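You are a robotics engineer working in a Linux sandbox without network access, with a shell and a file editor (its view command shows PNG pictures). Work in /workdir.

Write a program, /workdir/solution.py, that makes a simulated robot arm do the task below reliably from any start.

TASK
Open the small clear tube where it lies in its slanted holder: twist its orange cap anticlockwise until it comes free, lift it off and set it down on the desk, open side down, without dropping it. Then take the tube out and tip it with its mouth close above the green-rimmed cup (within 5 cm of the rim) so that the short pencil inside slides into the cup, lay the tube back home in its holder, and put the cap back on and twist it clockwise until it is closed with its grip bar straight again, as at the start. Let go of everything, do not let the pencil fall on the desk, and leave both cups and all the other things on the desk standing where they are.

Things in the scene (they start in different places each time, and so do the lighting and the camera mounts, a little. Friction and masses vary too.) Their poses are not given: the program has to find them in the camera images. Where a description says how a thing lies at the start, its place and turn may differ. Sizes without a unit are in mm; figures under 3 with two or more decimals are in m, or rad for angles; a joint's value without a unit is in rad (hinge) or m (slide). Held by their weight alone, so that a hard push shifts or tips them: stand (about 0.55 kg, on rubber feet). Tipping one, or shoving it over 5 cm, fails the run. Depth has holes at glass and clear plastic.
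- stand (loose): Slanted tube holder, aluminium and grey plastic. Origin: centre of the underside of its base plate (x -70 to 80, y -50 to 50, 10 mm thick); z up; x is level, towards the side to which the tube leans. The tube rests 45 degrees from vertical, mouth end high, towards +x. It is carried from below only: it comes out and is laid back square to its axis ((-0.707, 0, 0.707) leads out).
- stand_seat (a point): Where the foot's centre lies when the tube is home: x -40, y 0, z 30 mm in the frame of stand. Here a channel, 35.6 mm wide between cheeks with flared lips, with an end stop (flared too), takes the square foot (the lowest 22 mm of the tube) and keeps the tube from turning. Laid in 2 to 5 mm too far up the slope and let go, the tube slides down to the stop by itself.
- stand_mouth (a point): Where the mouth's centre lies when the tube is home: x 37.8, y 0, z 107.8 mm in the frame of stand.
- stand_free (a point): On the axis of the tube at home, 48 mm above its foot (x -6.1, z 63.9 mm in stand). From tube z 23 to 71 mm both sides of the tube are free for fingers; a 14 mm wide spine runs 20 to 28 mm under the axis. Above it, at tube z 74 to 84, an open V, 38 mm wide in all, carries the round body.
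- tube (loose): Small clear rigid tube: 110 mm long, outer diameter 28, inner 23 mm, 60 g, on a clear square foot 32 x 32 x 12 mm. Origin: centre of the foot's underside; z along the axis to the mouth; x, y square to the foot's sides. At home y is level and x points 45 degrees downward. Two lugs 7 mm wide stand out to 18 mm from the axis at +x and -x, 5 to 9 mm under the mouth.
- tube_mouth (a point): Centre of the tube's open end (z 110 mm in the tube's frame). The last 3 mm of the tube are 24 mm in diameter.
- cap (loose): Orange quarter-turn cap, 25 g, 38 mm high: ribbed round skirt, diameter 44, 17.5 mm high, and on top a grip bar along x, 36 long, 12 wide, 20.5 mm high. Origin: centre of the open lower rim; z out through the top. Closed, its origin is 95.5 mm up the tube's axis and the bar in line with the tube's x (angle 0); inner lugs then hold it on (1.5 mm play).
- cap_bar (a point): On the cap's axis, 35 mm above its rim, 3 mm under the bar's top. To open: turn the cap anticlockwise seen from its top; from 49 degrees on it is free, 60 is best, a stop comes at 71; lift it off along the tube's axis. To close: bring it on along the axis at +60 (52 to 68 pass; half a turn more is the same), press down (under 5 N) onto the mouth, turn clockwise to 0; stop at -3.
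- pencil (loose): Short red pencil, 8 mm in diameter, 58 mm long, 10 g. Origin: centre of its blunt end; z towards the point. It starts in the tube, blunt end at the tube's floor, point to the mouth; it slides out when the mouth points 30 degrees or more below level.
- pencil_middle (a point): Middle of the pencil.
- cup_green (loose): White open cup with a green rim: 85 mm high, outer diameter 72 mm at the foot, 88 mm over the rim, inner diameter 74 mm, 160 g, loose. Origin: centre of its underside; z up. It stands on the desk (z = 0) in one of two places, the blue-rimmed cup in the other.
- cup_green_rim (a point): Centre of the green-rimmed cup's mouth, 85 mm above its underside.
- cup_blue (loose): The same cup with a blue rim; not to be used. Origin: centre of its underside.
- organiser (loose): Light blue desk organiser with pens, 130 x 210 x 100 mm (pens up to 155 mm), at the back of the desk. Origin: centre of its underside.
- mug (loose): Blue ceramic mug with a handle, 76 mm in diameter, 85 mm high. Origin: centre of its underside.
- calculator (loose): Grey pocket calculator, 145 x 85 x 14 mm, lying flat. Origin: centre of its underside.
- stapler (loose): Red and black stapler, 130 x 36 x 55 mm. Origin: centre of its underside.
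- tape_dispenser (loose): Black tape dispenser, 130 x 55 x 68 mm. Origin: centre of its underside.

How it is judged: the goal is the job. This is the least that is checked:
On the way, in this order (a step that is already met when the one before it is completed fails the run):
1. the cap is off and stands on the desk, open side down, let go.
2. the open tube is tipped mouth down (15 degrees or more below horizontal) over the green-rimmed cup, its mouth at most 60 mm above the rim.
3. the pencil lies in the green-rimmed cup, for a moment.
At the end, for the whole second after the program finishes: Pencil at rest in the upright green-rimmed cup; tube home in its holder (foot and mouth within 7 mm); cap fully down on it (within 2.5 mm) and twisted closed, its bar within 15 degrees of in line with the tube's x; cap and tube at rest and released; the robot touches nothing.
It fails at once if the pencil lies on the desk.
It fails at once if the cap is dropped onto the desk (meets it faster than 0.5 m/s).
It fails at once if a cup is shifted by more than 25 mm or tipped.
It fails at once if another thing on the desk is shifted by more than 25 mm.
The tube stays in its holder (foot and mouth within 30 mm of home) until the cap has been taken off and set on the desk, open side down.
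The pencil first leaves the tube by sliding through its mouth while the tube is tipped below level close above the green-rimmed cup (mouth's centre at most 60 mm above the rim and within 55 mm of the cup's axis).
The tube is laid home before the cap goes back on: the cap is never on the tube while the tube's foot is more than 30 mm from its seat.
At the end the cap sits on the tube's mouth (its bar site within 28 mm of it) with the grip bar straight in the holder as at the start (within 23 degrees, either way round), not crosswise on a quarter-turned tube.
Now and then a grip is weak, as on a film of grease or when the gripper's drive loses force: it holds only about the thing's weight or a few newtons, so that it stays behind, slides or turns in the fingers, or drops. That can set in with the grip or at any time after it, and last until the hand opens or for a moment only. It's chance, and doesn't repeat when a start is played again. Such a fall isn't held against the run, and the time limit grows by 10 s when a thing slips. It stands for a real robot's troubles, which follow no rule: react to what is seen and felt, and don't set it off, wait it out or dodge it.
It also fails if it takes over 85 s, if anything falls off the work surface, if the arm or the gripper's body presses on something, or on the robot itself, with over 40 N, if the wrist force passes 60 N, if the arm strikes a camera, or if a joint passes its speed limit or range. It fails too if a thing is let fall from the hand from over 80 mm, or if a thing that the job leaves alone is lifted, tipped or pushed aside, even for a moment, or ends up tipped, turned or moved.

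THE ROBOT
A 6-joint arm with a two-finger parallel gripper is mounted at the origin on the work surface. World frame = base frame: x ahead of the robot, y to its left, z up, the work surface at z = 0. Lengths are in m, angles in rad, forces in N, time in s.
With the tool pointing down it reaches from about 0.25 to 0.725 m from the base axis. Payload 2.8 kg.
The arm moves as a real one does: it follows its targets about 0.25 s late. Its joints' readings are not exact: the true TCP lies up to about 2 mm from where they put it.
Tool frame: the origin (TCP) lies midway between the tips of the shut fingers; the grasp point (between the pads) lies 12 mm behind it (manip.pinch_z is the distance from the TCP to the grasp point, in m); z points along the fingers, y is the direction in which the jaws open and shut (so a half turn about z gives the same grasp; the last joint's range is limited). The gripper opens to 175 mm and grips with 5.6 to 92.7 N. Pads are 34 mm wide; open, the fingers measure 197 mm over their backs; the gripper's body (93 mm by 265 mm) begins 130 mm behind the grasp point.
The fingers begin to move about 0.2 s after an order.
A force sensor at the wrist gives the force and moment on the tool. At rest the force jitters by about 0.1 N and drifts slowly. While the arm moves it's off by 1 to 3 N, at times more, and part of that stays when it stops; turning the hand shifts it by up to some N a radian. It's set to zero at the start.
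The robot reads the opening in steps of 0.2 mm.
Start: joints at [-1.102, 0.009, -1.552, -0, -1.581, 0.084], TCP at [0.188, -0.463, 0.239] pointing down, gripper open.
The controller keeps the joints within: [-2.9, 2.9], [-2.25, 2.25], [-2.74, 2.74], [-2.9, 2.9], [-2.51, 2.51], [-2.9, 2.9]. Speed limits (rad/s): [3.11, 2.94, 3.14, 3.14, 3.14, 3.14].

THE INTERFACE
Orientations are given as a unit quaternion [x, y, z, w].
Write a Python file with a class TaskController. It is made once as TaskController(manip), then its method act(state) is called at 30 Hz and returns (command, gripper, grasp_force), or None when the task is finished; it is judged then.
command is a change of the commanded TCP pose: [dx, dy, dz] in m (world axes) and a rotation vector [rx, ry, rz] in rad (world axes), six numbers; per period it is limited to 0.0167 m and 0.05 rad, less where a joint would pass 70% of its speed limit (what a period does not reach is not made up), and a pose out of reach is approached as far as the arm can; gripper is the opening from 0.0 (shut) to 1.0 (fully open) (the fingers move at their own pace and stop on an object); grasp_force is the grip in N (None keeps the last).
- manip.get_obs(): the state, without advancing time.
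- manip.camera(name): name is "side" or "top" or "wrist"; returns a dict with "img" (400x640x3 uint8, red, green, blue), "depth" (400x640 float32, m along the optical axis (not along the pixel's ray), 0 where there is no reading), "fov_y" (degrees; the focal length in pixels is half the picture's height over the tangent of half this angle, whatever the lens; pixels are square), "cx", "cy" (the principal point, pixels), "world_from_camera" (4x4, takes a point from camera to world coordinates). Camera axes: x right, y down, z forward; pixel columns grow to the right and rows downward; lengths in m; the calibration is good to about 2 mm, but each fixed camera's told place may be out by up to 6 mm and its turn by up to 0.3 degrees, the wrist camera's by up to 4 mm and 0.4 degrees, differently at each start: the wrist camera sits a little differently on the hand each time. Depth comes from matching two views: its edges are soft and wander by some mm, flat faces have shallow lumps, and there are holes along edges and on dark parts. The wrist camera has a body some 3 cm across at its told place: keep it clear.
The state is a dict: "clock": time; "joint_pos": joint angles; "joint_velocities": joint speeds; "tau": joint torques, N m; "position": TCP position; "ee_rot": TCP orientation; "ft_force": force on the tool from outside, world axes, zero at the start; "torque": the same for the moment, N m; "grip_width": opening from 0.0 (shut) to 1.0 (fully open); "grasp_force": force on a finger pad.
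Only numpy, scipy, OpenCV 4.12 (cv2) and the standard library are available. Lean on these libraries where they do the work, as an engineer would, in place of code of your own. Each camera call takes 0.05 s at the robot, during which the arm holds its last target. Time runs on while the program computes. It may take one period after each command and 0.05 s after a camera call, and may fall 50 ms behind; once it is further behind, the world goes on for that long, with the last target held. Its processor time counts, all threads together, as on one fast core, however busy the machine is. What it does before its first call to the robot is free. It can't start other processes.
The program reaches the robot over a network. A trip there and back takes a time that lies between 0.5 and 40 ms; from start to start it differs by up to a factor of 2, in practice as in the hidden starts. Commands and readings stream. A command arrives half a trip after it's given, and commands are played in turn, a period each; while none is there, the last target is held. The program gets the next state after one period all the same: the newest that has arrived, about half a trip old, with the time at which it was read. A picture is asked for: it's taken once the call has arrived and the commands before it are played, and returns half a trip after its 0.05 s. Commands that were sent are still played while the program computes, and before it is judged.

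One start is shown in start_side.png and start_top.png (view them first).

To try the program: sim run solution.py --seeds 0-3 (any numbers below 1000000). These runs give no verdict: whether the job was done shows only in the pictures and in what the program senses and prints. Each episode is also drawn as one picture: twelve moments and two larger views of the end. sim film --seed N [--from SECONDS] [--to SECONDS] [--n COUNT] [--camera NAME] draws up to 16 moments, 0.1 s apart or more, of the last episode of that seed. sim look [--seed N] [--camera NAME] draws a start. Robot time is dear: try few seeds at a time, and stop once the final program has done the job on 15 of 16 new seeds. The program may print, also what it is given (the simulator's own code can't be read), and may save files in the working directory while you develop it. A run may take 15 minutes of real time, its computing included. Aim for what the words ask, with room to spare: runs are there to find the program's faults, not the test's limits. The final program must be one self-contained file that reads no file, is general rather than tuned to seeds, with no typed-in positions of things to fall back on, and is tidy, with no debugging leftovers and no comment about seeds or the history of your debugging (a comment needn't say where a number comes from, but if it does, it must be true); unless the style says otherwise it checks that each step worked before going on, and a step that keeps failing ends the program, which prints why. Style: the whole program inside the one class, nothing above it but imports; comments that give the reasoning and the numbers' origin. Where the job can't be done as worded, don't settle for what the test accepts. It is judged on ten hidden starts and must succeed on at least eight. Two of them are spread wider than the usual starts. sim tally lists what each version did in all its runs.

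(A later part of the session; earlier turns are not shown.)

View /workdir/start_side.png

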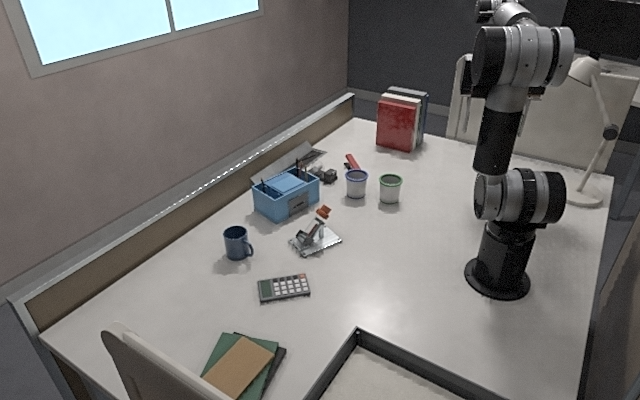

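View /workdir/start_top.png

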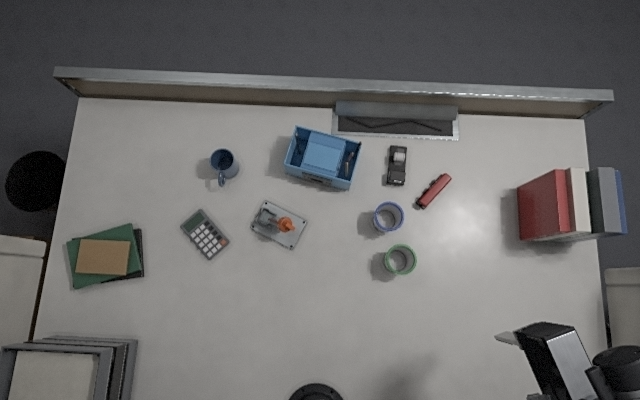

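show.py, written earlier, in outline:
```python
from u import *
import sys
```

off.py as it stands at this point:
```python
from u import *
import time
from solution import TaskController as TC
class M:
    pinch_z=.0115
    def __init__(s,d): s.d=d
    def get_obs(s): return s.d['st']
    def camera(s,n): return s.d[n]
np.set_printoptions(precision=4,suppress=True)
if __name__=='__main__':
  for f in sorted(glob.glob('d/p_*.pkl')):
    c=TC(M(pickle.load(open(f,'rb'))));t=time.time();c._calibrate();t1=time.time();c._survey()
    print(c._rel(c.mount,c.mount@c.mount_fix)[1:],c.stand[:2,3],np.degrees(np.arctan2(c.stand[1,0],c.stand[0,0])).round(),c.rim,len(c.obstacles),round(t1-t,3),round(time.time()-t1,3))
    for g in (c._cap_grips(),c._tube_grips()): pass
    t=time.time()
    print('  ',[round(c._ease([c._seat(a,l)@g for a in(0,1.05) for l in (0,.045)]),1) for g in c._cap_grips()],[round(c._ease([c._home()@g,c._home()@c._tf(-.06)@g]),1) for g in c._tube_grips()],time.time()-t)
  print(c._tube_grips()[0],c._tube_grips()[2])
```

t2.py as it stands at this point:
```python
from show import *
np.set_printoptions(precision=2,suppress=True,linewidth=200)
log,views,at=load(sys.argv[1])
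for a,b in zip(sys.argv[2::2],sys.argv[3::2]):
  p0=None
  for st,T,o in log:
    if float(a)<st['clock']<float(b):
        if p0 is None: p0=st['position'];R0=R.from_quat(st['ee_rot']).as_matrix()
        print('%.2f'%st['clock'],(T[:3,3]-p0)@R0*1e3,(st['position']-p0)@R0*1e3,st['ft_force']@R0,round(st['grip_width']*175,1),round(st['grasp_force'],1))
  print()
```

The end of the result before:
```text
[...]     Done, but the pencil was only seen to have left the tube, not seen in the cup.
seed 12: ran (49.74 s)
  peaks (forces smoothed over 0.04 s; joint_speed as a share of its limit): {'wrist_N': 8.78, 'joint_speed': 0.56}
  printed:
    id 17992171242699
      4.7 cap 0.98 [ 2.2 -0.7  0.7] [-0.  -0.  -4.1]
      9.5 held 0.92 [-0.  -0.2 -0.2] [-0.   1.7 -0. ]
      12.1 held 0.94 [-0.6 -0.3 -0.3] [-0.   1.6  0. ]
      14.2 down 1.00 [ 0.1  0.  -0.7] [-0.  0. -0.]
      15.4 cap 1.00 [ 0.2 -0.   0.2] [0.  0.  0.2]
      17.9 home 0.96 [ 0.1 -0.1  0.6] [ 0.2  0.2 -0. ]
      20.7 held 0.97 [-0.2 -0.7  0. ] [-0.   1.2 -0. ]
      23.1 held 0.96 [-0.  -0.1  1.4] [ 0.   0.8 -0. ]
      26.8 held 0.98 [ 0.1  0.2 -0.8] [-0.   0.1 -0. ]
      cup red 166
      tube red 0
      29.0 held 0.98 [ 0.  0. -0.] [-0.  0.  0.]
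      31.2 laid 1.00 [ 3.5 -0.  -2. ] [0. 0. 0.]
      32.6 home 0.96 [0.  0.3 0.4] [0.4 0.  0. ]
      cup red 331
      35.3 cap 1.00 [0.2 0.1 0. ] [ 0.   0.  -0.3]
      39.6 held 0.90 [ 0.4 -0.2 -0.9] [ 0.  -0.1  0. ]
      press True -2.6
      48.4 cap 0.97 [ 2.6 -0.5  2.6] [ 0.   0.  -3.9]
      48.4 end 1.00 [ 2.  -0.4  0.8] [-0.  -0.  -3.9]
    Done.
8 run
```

```bash
cd /workdir; python3 show.py 9225068 18 36; cp a.png a1.png; python3 show.py 1232728 18 36; python3 -c "
import cv2,numpy as np
cv2.imwrite('a1.png',np.vstack([cv2.imread('a1.png'),cv2.imread('a.png')]))"; python3 show.py 1242699; cp b.png b1.png;  python3 show.py 1171377;python3 -c "
import cv2,numpy as np
cv2.imwrite('b.png',np.vstack([cv2.imread('b1.png'),cv2.imread('b.png')]))"
cat > t5.py <<'E'
from show import *
from off import *
ims=[]
for f in sorted(glob.glob('d/r_*')):
  log,views,at=pickle.load(open(f,'rb'))
  c=TC(M({'st':log[0][0]}));c.__dict__.update(at)
  for t,n,v,st in views:
    if n=='top' and t>5:
        u=c._project(v,c.rim).astype(int);ims.append(cv2.resize(v['img'][u[1]-25:u[1]+25,u[0]-25:u[0]+25,::-1],None,fx=5,fy=5,interpolation=cv2.INTER_CUBIC));print(f,c.rim)
while len(ims)%6: ims.append(ims[0]*0)
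cv2.imwrite('a.png',np.vstack([np.hstack(ims[i:i+6]) for i in range(0,len(ims),6)]))
E
python3 t5.py
```

View /workdir/a1.png

View /workdir/b.png

View /workdir/a.png

```text
d/r_1799216413254.pkl [ 0.5851 -0.2515  0.085 ]
d/r_1799216413255.pkl [ 0.5634 -0.22    0.085 ]
d/r_17992167671627.pkl [ 0.5425 -0.3308  0.085 ]
d/r_17992169225068.pkl [ 0.6335 -0.0859  0.085 ]
d/r_17992169226630.pkl [ 0.683  -0.1957  0.085 ]
d/r_17992169228662.pkl [ 0.4859 -0.3591  0.085 ]
d/r_17992169230401.pkl [ 0.6192 -0.1192  0.085 ]
d/r_17992171135232.pkl [ 0.6795 -0.1428  0.085 ]
d/r_17992171171377.pkl [ 0.6736 -0.0748  0.085 ]
d/r_17992171232728.pkl [ 0.5003 -0.3781  0.085 ]
d/r_17992171242699.pkl [ 0.5498 -0.0786  0.085 ]
```

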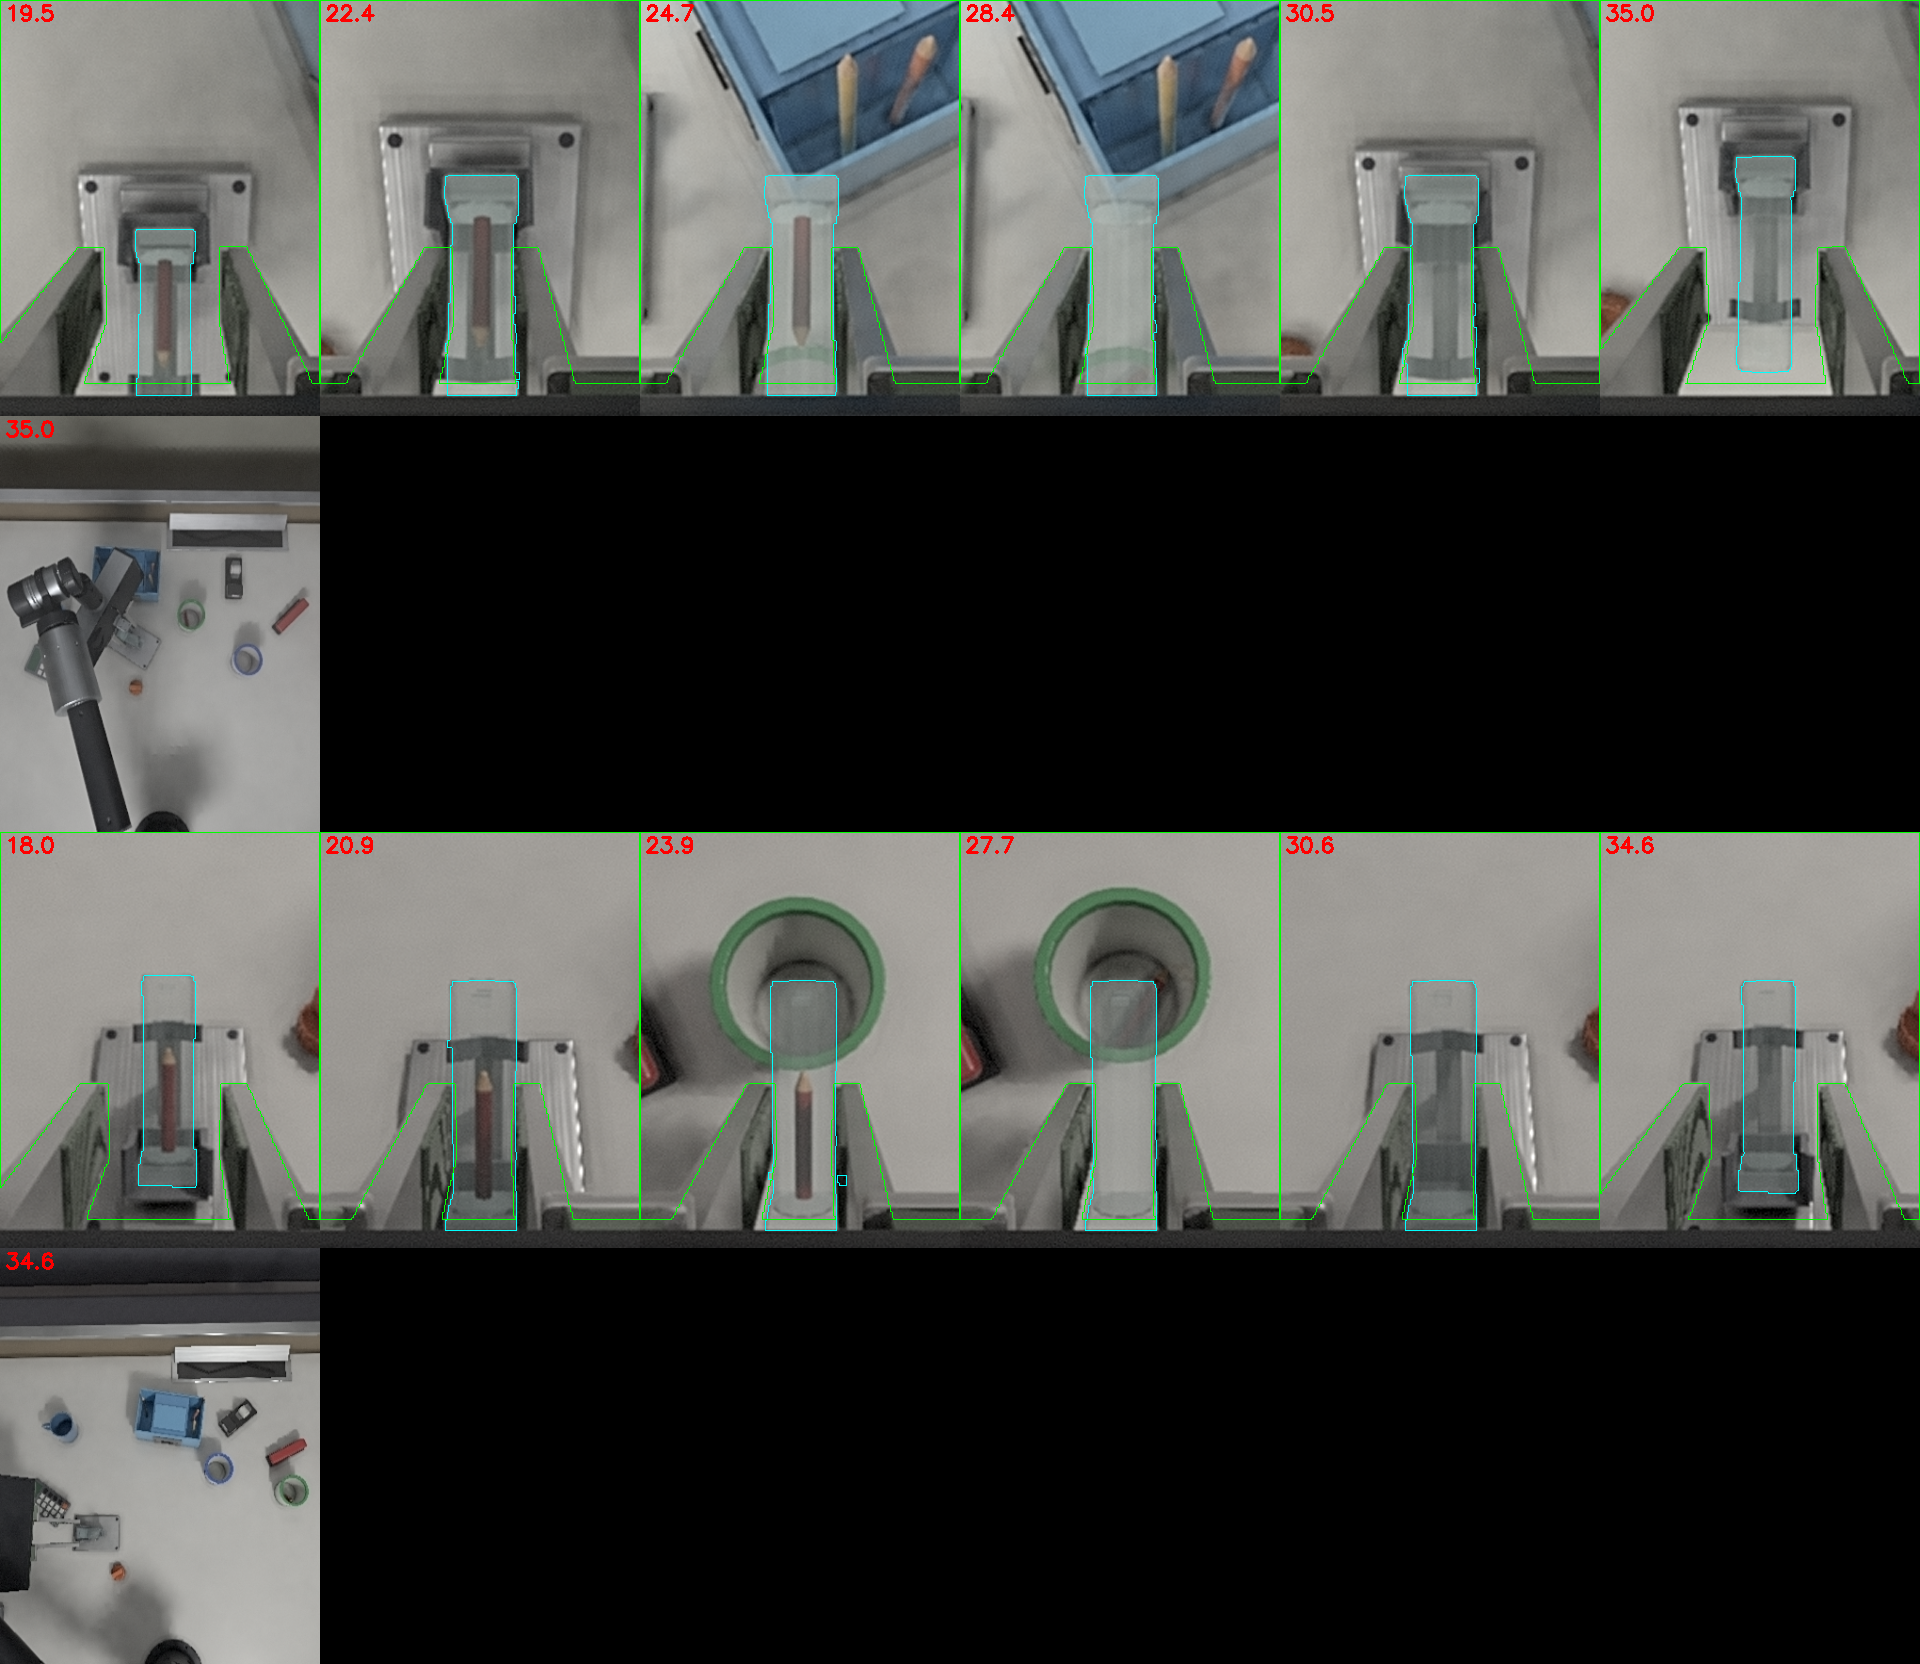

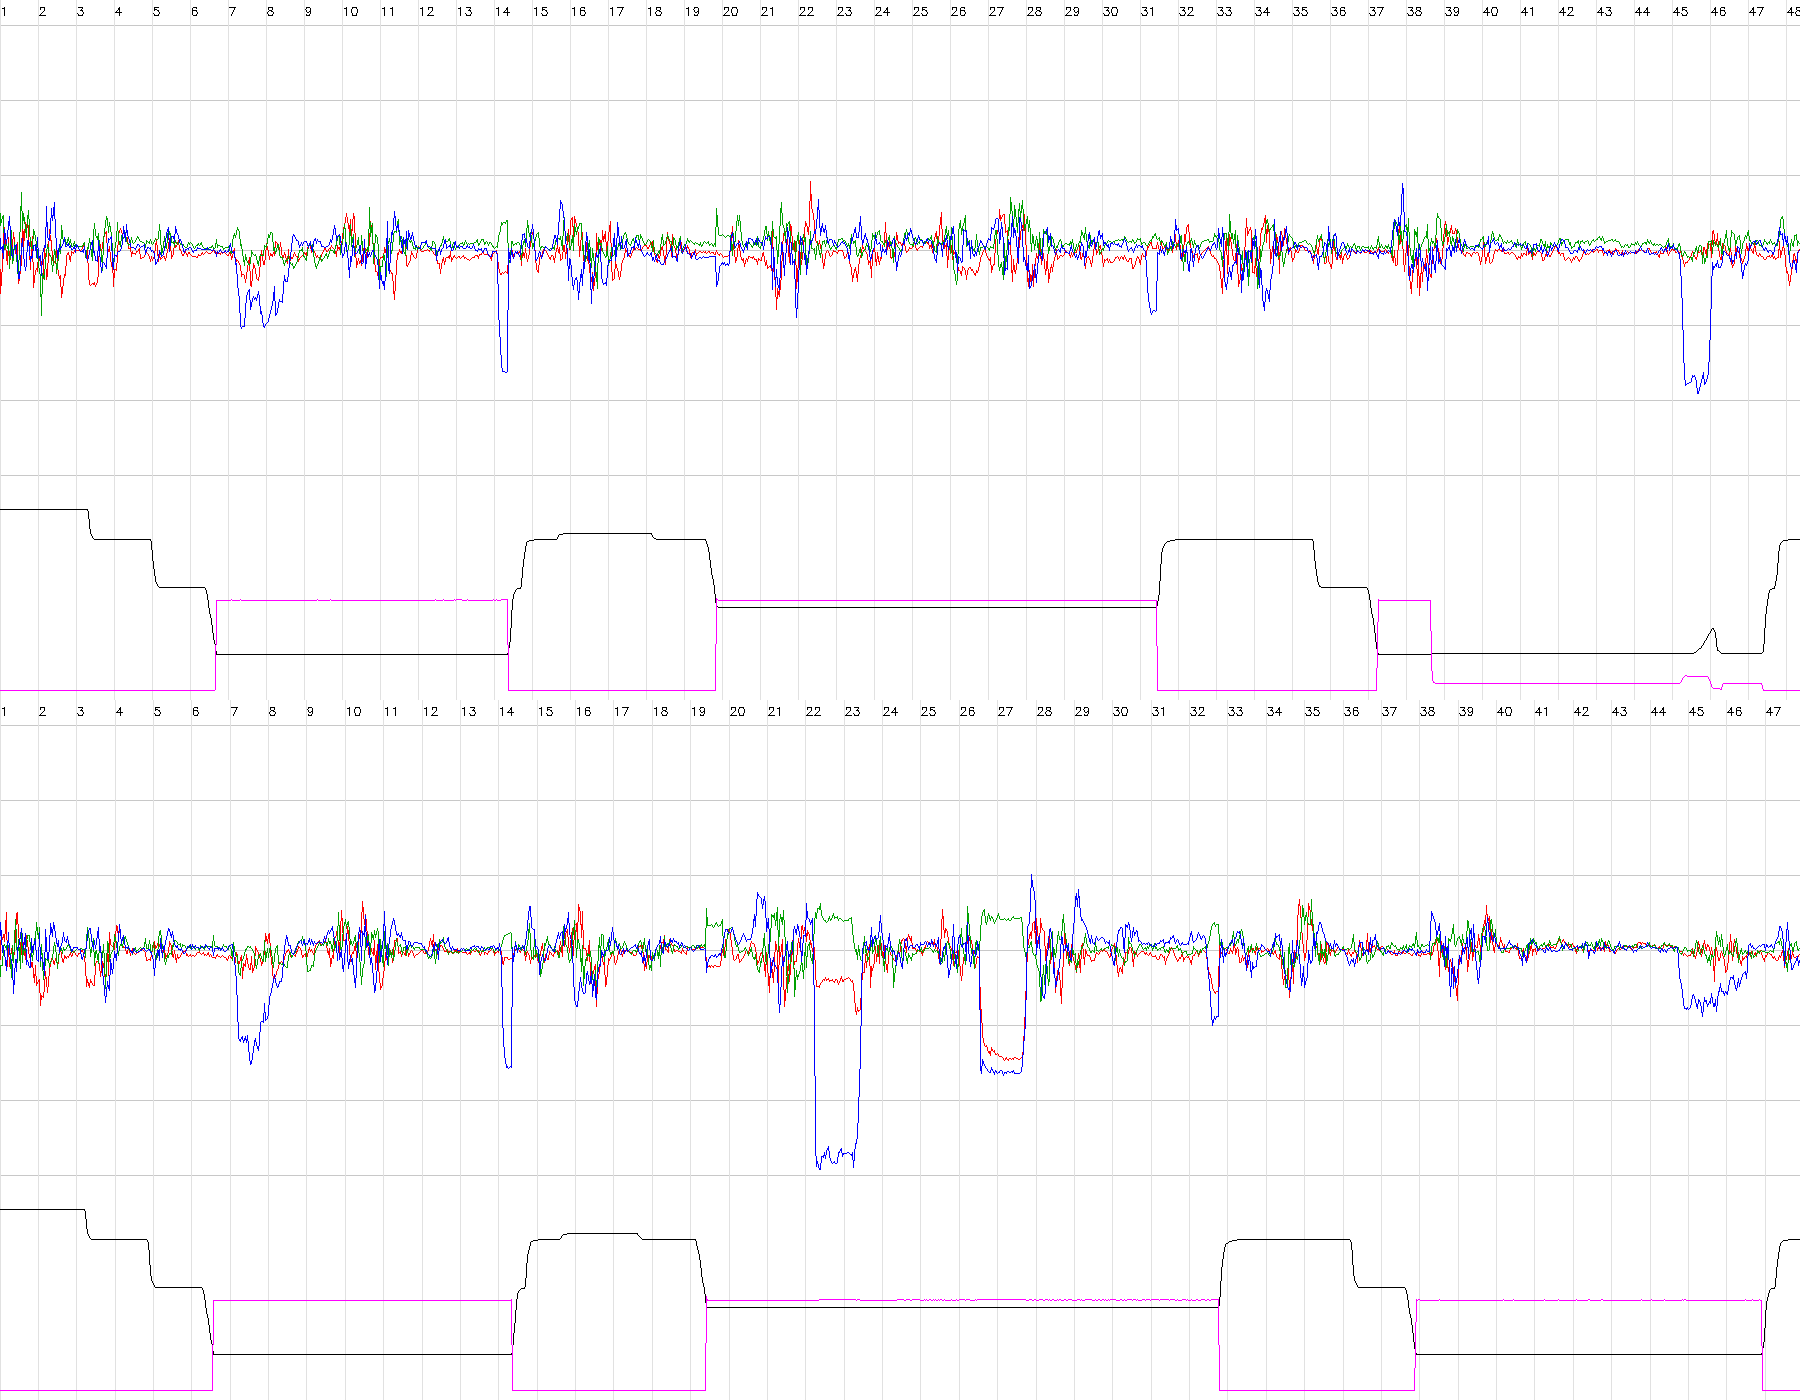

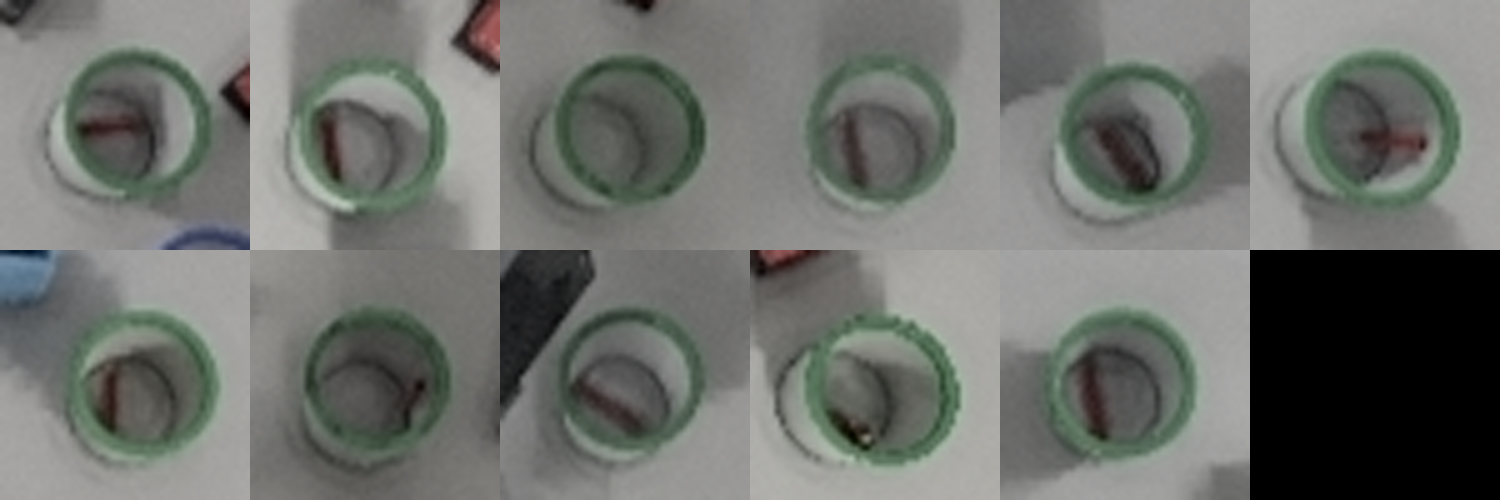

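```bash
cd /workdir; python3 show.py 1171377 22 28; python3 t2.py 1242699 6.6 8.0 | awk 'NR%2'; sim tally
cat > t6.py <<'E'
from show import *
from off import *
for f in sorted(glob.glob('d/r_*'))[1:]:
  log,views,at=pickle.load(open(f,'rb'))
  c=TC(M({'st':log[0][0]}));c.__dict__.update(at);o=[]
  for t,n,v,st in views:
    im=cv2.GaussianBlur(np.float32(v['img']),(0,0),1);r,g,b=cv2.split(im)
    def area(pts,th):
        m=np.zeros((400,640),'u1');cv2.fillConvexPoly(m,cv2.convexHull(np.int32(c._project(v,pts))),1);m=(m&v['free'])>0
        if not m.any(): return 0
        d=r-g;k=m&(d-np.median(d[::8,::8])>th)&(d>1.5*(g-b));s=np.linalg.norm(pts.mean(0)-v['pose'][:3,3])/v['focal']*1e3
        return int(k.sum()*s*s)
    if n=='top': o.append(('top',[area(c._cylinder(.036,0,0)+c.rim,th) for th in(2,4,6)]))
    elif abs(st['grip_width']*175-28)<2:
        # bore in the tool frame
        P=c._apply(v['hand'],np.array([[x,y,-.0115] for x in(-.025,.022) for y in(-.01,.01)]))
        o.append([area(P,th) for th in(4,7)])
  print(f[-11:],o)
E
python3 t6.py
```

View /workdir/a.png

```text
6.62 [0.14 0.01 0.28] [0. 0. 0.] [-0.05  0.07  0.05] 17.4 0.0
6.69 [0.14 0.01 0.28] [-0.    0.01  0.01] [-0.27  0.7  -0.45] 11.9 29.9
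6.76 [0.14 0.01 0.28] [-0.    0.01  0.01] [-0.25  0.28 -0.15] 11.9 30.0
6.83 [ 0.14  0.02 -0.92] [0.   0.02 0.01] [-0.17  0.27 -0.1 ] 11.9 30.0
6.89 [ 0.15  0.08 -0.92] [-0.    0.01  0.01] [-0.14  0.06 -0.14] 11.9 30.0
6.96 [ 0.15  0.2  -0.92] [-0.01  0.02  0.01] [-0.29  0.15 -0.14] 11.9 30.0
7.03 [ 0.16  0.38 -0.92] [-0.01  0.01  0.01] [-0.37  0.23 -0.1 ] 11.9 30.0
7.09 [ 0.18  0.6  -0.92] [-0.01  0.01  0.01] [-0.6  -0.23  0.01] 11.9 30.0
7.16 [ 0.21  0.87 -0.92] [-0.01  0.01  0.01] [ 0.13  1.08 -0.12] 11.9 30.0
7.22 [ 0.26  1.17 -0.93] [0.05 0.08 0.05] [-0.56  1.14 -0.88] 11.9 30.0
7.29 [ 0.33  1.51 -0.95] [0.18 0.24 0.14] [-0.79  1.29 -3.35] 11.9 30.0
7.36 [ 0.42  1.86 -1.  ] [0.26 0.37 0.18] [-1.72  0.57 -5.23] 11.9 30.0
7.42 [ 0.54  2.21 -1.05] [0.3  0.57 0.16] [-1.82 -0.76 -5.13] 11.9 30.0
7.49 [ 0.68  2.57 -1.09] [0.35 0.86 0.15] [-1.84 -0.24 -3.2 ] 11.9 30.0
7.56 [ 0.86  2.93 -1.12] [0.42 1.2  0.13] [-0.75 -0.86 -2.65] 11.9 30.0
7.62 [ 1.05  3.28 -1.15] [0.52 1.58 0.13] [-2.32  0.64 -3.61] 11.9 30.0
7.69 [ 1.28  3.61 -1.18] [0.64 1.98 0.14] [-1.07 -0.01 -3.27] 11.9 30.0
7.76 [ 1.52  3.92 -1.22] [0.73 2.36 0.13] [-1.94  0.31 -3.34] 11.9 30.0
7.83 [ 1.77  4.21 -1.24] [0.84 2.76 0.14] [-1.6   0.28 -3.22] 11.9 30.0
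7.89 [ 2.03  4.46 -1.28] [0.99 3.17 0.17] [-0.21 -0.32 -4.1 ] 11.9 30.0
7.96 [ 2.3   4.69 -1.34] [1.11 3.55 0.19] [-0.6   0.78 -5.19] 11.9 30.0

version 1, probe.py: 8 runs, on seeds 0-7; peak wrist force 0 N, highest fall 0 mm, largest shift of a thing to be left alone 0 mm
version 2, probe2.py: 1 runs, on seeds 0; peak wrist force 1 N, highest fall 0 mm, largest shift of a thing to be left alone 0 mm
version 3, dev.py: 1 runs, on seeds 0; peak wrist force 14 N, highest fall 51 mm, largest shift of a thing to be left alone 0 mm
version 4, dev.py: 4 runs, on seeds 1-4; peak wrist force 14 N, highest fall 68 mm, largest shift of a thing to be left alone 0 mm
version 5, dev.py: 1 runs, on seeds 1; peak wrist force 13 N, highest fall 0 mm, largest shift of a thing to be left alone 0 mm
version 6, dev.py: 8 runs, on seeds 5-12; peak wrist force 14 N, highest fall 58 mm, largest shift of a thing to be left alone 0 mm
The program as it stands hasn't run.
6413254.pkl [('top', [0, 0, 0]), [226, 141], [373, 335], [0, 0], [0, 0], ('top', [901, 685, 544])]
6413255.pkl [('top', [0, 0, 0]), [308, 235], [226, 115], [0, 0], [0, 0], ('top', [498, 389, 316])]
7671627.pkl [('top', [0, 0, 0]), ('top', [0, 0, 0])]
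9225068.pkl [('top', [0, 0, 0]), [224, 172], [102, 61], [0, 0], [0, 0], ('top', [626, 426, 217])]
9226630.pkl [('top', [0, 0, 0]), [0, 0], [204, 112], [0, 0], [0, 0], ('top', [747, 535, 369])]
9228662.pkl [('top', [0, 0, 0]), [264, 179], [195, 140], [0, 0], [0, 0], ('top', [1143, 968, 793])]
9230401.pkl [('top', [0, 0, 0]), [232, 159], [213, 113], [0, 0], [0, 0], ('top', [274, 274, 274])]
1135232.pkl [('top', [0, 0, 0]), [184, 149], [265, 229], [0, 0], [0, 0], ('top', [222, 64, 0])]
1171377.pkl [('top', [0, 0, 0]), [76, 36], [130, 90], [0, 0], [0, 0], ('top', [616, 498, 317])]
1232728.pkl [('top', [0, 0, 0]), [256, 175], [69, 54], [0, 0], [0, 0], ('top', [0, 0, 0])]
1242699.pkl [('top', [0, 0, 0]), [296, 232], [347, 314], [0, 0], [0, 0], ('top', [685, 573, 488])]
```

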